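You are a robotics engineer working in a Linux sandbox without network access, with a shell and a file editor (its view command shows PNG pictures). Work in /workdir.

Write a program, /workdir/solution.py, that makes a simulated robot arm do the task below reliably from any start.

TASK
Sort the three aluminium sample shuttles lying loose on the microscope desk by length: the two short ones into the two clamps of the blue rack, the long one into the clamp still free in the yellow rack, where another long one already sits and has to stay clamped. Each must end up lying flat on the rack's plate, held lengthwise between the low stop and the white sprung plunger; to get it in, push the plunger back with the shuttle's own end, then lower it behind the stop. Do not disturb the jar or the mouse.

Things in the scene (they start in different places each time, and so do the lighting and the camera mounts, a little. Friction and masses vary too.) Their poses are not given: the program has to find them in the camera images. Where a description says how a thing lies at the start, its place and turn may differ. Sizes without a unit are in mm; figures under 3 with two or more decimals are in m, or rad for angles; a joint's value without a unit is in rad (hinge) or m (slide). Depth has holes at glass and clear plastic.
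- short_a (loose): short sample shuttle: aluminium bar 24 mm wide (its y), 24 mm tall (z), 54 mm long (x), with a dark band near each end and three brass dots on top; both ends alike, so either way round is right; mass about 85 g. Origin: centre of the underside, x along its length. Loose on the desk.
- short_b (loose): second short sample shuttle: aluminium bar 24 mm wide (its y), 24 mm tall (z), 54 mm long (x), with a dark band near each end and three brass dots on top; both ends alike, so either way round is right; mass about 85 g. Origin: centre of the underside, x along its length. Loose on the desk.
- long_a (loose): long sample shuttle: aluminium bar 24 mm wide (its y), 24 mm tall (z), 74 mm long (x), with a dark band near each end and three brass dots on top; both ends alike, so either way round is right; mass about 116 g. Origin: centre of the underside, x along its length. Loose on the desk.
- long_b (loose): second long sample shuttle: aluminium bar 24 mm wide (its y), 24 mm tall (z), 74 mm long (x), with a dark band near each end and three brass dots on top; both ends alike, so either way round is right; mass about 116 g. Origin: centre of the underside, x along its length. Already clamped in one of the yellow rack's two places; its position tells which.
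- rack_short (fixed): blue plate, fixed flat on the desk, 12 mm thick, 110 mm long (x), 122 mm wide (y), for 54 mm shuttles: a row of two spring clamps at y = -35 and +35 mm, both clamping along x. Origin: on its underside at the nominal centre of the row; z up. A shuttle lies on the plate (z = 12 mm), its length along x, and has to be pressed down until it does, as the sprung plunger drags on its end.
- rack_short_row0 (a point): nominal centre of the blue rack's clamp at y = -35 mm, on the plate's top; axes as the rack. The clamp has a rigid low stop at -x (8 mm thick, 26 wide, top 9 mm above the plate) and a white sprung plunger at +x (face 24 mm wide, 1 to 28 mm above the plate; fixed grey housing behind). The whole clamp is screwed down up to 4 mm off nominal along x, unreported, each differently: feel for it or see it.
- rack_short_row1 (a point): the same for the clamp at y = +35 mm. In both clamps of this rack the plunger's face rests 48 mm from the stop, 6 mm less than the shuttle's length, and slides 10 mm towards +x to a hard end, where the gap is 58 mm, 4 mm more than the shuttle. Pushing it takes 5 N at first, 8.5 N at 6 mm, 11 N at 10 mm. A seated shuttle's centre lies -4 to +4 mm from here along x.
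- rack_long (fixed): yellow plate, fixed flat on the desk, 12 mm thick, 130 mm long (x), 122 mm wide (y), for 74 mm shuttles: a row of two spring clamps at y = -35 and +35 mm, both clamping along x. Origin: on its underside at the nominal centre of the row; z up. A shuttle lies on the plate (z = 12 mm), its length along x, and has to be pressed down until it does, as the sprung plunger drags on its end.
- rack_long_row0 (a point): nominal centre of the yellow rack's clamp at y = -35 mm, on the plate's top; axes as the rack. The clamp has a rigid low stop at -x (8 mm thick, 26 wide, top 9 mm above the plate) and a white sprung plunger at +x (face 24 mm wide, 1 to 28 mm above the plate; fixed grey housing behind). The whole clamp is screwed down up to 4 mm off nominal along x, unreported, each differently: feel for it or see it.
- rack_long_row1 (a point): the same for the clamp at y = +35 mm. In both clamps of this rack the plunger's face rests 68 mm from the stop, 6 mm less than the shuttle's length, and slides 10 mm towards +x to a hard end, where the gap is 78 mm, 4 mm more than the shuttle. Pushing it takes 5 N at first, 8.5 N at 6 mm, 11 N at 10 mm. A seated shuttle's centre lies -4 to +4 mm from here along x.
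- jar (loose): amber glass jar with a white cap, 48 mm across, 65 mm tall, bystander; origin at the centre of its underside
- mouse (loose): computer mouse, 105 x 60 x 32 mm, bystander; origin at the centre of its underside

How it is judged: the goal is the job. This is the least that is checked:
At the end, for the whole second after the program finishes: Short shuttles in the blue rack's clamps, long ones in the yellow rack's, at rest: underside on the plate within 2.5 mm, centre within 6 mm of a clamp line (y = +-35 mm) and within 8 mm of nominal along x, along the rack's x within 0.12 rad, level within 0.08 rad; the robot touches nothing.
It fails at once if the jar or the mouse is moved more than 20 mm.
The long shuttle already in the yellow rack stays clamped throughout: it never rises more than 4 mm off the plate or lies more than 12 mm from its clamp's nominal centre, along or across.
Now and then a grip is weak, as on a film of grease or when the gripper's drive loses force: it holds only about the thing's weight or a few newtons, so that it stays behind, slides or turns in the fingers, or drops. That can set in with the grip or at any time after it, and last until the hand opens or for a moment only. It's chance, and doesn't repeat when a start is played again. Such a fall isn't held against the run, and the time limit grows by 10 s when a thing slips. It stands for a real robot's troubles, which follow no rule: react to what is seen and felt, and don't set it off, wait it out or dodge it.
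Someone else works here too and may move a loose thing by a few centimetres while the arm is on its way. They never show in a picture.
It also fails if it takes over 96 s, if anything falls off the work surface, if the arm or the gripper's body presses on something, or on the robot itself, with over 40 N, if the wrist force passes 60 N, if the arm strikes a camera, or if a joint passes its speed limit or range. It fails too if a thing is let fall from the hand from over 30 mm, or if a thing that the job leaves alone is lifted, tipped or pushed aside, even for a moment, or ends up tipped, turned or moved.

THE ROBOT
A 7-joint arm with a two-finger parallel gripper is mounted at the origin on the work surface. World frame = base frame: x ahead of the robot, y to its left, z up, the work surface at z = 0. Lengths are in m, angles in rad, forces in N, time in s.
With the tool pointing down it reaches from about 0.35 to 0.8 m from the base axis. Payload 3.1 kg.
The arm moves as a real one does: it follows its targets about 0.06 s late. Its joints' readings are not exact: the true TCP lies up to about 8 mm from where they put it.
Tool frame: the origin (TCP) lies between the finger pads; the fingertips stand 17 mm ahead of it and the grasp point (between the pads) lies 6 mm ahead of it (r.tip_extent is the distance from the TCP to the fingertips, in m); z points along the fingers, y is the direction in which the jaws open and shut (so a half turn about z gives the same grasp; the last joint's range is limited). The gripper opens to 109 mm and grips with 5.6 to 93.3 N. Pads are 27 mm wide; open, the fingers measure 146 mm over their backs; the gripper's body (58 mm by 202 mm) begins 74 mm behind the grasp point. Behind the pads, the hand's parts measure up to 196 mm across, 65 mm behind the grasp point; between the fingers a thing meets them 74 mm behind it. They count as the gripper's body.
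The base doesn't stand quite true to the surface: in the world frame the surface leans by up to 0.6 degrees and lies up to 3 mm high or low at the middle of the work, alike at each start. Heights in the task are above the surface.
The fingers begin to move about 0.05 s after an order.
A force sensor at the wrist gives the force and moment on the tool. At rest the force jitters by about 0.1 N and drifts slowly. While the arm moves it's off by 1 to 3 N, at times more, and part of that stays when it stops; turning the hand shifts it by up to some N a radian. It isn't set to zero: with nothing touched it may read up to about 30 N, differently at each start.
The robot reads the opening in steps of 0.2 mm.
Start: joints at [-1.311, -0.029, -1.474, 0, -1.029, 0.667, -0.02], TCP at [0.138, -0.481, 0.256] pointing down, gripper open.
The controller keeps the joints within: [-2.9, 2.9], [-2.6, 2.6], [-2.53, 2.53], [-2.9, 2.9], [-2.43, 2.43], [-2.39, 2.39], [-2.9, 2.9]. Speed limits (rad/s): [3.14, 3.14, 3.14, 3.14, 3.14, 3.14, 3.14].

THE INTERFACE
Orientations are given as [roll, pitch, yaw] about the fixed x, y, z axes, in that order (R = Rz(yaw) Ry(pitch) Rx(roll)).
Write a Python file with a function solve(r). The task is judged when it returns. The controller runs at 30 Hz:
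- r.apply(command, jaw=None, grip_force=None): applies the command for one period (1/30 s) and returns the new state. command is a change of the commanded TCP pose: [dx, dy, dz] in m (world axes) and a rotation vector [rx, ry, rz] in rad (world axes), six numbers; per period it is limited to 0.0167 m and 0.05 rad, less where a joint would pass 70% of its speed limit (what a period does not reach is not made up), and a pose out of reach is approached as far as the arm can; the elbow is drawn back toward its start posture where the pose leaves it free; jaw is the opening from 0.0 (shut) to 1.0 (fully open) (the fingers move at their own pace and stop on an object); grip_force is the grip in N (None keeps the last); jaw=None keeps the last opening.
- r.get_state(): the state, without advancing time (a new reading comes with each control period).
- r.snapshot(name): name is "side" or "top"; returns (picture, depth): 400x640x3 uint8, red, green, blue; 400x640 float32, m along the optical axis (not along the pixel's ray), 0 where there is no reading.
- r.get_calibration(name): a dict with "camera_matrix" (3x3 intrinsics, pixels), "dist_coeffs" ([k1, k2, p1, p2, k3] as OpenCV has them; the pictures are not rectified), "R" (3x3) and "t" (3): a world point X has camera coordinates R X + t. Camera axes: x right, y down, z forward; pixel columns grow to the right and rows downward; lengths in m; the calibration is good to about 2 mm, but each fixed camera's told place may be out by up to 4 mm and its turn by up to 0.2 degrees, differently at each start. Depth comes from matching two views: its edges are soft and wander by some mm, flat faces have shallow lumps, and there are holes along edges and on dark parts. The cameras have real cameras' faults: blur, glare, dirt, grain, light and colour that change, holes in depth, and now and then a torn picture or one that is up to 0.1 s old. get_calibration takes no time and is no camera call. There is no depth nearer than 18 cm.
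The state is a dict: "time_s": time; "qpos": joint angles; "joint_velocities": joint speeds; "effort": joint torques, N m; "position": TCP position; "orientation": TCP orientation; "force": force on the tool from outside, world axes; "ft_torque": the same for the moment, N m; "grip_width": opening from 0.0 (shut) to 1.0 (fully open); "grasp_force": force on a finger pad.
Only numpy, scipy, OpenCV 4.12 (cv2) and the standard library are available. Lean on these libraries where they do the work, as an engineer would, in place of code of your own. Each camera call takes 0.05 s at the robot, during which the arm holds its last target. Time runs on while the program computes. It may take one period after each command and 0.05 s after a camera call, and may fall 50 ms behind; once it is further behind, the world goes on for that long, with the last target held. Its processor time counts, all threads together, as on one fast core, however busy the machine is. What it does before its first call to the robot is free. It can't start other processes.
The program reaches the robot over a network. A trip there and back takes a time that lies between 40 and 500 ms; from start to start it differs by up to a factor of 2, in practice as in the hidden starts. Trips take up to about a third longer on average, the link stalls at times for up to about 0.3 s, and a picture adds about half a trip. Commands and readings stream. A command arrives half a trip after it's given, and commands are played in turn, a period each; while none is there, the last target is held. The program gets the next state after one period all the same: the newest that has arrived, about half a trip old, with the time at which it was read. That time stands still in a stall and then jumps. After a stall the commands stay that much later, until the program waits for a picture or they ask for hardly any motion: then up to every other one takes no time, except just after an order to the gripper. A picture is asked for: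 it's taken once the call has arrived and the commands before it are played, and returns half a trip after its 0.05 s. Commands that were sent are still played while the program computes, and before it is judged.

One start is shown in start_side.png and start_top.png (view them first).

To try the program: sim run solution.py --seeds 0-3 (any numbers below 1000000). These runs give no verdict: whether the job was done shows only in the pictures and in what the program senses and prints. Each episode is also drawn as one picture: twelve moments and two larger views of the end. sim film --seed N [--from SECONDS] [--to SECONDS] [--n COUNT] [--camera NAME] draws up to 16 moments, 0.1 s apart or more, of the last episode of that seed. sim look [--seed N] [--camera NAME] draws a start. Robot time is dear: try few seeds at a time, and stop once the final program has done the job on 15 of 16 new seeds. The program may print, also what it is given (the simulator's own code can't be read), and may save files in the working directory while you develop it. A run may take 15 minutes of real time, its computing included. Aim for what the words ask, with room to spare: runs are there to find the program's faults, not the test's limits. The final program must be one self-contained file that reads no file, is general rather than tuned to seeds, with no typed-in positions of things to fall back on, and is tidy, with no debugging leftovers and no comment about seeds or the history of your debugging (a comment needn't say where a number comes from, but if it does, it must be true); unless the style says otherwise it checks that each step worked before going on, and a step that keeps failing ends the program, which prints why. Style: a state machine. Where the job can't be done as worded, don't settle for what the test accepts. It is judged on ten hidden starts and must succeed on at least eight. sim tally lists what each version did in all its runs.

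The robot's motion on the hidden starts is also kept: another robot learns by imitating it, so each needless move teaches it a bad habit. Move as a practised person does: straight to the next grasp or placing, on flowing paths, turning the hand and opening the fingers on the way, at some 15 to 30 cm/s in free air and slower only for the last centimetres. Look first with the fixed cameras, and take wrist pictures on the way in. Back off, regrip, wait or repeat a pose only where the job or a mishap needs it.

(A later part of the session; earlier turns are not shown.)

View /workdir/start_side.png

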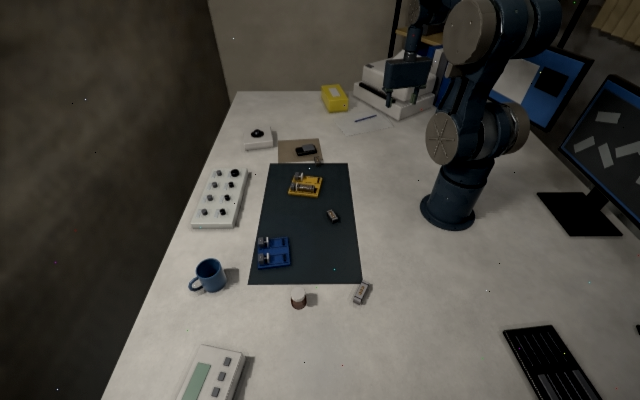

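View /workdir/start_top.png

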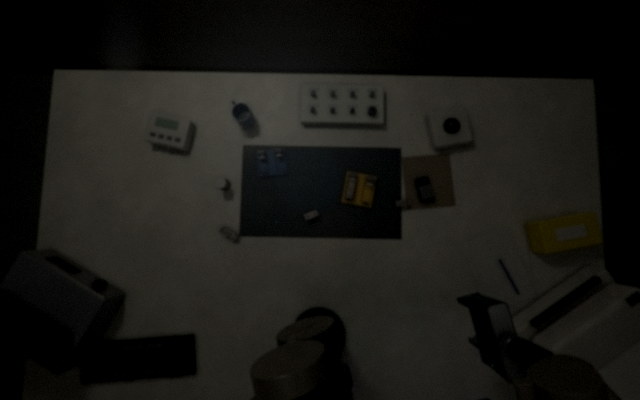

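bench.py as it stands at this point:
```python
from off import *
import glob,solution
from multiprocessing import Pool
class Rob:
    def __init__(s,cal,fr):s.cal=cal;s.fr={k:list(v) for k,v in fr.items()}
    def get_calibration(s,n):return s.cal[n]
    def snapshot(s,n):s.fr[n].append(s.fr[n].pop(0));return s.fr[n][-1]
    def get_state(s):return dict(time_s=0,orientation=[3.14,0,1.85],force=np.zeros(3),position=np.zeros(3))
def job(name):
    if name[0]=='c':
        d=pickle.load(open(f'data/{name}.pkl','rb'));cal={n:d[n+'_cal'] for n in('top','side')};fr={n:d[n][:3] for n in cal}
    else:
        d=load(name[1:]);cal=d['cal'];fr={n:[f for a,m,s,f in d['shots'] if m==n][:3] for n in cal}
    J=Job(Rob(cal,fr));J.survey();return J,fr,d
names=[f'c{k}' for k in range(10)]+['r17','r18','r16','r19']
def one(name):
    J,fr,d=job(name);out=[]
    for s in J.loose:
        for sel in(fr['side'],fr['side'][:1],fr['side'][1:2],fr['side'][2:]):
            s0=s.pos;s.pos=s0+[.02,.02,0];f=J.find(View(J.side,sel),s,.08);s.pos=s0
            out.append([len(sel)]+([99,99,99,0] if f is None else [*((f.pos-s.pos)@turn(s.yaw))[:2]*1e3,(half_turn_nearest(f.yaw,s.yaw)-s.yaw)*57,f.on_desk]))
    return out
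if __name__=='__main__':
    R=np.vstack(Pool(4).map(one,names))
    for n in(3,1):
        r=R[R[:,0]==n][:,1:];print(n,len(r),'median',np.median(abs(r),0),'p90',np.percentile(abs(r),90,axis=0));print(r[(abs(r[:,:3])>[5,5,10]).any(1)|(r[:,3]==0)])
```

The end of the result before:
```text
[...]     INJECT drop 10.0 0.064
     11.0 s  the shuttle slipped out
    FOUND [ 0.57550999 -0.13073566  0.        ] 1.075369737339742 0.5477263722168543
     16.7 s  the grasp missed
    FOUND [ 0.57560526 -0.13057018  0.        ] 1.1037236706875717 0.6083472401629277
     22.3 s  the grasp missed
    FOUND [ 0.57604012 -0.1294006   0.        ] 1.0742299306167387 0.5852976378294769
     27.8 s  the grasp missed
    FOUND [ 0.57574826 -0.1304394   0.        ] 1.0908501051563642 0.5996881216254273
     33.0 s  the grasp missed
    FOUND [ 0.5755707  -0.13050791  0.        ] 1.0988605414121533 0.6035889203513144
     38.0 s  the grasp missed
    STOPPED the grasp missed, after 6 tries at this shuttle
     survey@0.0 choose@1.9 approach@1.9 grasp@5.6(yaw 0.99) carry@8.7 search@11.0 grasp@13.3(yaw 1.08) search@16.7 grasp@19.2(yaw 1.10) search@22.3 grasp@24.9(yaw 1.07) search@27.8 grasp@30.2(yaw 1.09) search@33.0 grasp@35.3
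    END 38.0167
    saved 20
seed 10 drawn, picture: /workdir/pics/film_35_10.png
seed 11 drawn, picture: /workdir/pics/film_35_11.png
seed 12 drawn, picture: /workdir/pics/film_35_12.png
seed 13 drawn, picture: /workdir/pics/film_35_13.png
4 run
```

```bash
cd /workdir; cat > t12.py <<'E'
from bench import *
import sys
N=['r10','r11','r12','r13','r14','r15','r16','r17','r18','r21','r22','r23','r1','r2','r3']
def one(name):
    J,fr,d=job(name);out=[]
    fin={n:[f for a,m,s,f in d['shots'] if m==n and a=='park'] for n in('top','side')}
    for L in(LONG,SHORT):
        q=J.racks[L];ax=turn(q.yaw)[:,1];row=[L*1e3,list(q.taken)[0] if q.taken else -1,q.pos[1]*1e3]
        for c in(J.top,J.side):
            v=View(c,fr[c.name]);w=View(c,fin[c.name]);a=v.fit_rack(q);full=replace(q,taken={0:0,1:0});b=w.fit_rack(full)
            row+=[(a.pos-q.pos)@ax*1e3,(b.pos-q.pos)@ax*1e3]
            for r in(0,1):
                z=w.fit(lambda p:Shuttle(L,at_height(p,PLATE),p[2]/.03),[*b.seat(r)[:2],b.yaw*.03],b.boxes(without=r))
                row.append((at_height(z,PLATE)-q.seat(r))@ax*1e3)
        out.append(row)
    return out
R=np.vstack(Pool(4).map(one,N))
print('L pre y | top: survey final s0 s1 | side: survey final s0 s1')
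for k in(0,1,-1):
    print(R[R[:,1]==k]);print('mean',R[R[:,1]==k].mean(0))
E
OMP_NUM_THREADS=1 python3 t12.py
```

```text
L pre y | top: survey final s0 s1 | side: survey final s0 s1
[[  74.     0.   237.1   -0.5   -1.5   -3.5    2.     0.3    0.9   -0.9    1.5]
 [  74.     0.   145.9    0.1   -0.    -0.6    2.3    0.2    0.6    0.     1.3]
 [  74.     0.  -234.2   -0.5   -1.8   -1.4    0.4    0.1   -1.9   -3.    -5.8]
 [  74.     0.   249.3   -0.9    0.4   -1.9    4.5    0.6    1.9   -1.5    3.6]
 [  74.     0.    80.3   -0.4   -1.    -1.4    3.5    0.    -0.1   -0.2    0.7]
 [  74.     0.    80.4   -0.5   -0.9   -0.7    4.1    0.     0.1    0.1    1.4]
 [  74.     0.  -104.2    0.1   -0.3   -2.8    1.2   -0.     1.7    0.4    3.4]
 [  74.     0.   233.5   -1.    -0.2   -2.3    4.1    0.4    1.4   -1.1    2.6]]
mean [74.   0.  86.  -0.4 -0.7 -1.8  2.8  0.2  0.6 -0.8  1.1]
[[  74.     1.  -209.5    0.7    1.7    0.7    2.1    0.4    1.6   -0.4    1.9]
 [  74.     1.  -177.5   -1.6   -0.9   -0.5   -1.1    1.1    2.3    4.2    4.8]
 [  74.     1.   143.8   -0.5    0.2   -1.5   -0.6    0.4    1.1    2.2    0.5]
 [  74.     1.  -216.8   -0.1    0.8    0.9    1.4    0.     0.     1.    -0.9]
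 [  74.     1.  -216.8   -0.1    0.6    1.8    1.3    0.     0.1    2.1   -2.4]
 [  74.     1.  -158.2   -0.2    0.8   -0.5   -0.4    0.8    2.4    5.1    0.1]
 [  74.     1.   253.9   -0.3    0.8    2.     2.1   -0.8    1.     3.2   -1.2]]
mean [ 74.    1.  -83.   -0.3   0.6   0.4   0.7   0.3   1.2   2.5   0.4]
[[  54.    -1.   -76.2   -0.1    1.6    1.2    2.4    0.6    2.     2.1    3.3]
 [  54.    -1.  -219.2    0.5    1.7    1.2    2.8    0.5    2.5    3.2    3.6]
 [  54.    -1.   218.2   -0.6   -0.    -0.     1.5   -0.1   -0.    -0.6    0.2]
 [  54.    -1.   192.1    0.5    2.4    3.1    4.8   -0.1   -0.1   -0.7    0.3]
 [  54.    -1.   -41.2   -0.8    1.     0.7    2.5    0.4    1.4    1.8    2.7]
 [  54.    -1.   110.3   -0.8   -0.2   -0.2    0.3    0.3   -0.4   -1.7   -0.2]
 [  54.    -1.  -112.1   -0.4    0.9    1.3    1.8    0.8    1.9    1.5    2.2]
 [  54.    -1.    29.9   -0.9    0.2    0.7    1.4   -0.     0.9    0.2    1.3]
 [  54.    -1.  -106.4   -1.4   -1.2   -1.3   -0.3    0.5    1.     1.7    0.9]
 [  54.    -1.    29.9   -0.9    0.2    0.9    1.4   -0.     1.     0.9    1.5]
 [  54.    -1.    80.3    0.     1.9    2.2    4.2   -0.1    0.9    0.4    1.8]
 [  54.    -1.  -106.3   -1.4   -1.2   -2.2    0.3    0.6    1.     1.3    1.2]
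 [  54.    -1.   105.9   -0.3    3.4    3.     6.     0.5    3.2    3.1    4.5]
 [  54.    -1.   -29.    -0.2    3.2    4.2    4.3    0.6    2.4    3.3    3.1]
 [  54.    -1.  -117.1   -0.4    1.1    1.1    2.3    0.6    3.2    1.8    4.5]]
mean [54.  -1.  -2.7 -0.5  1.   1.1  2.4  0.3  1.4  1.2  2.1]
```

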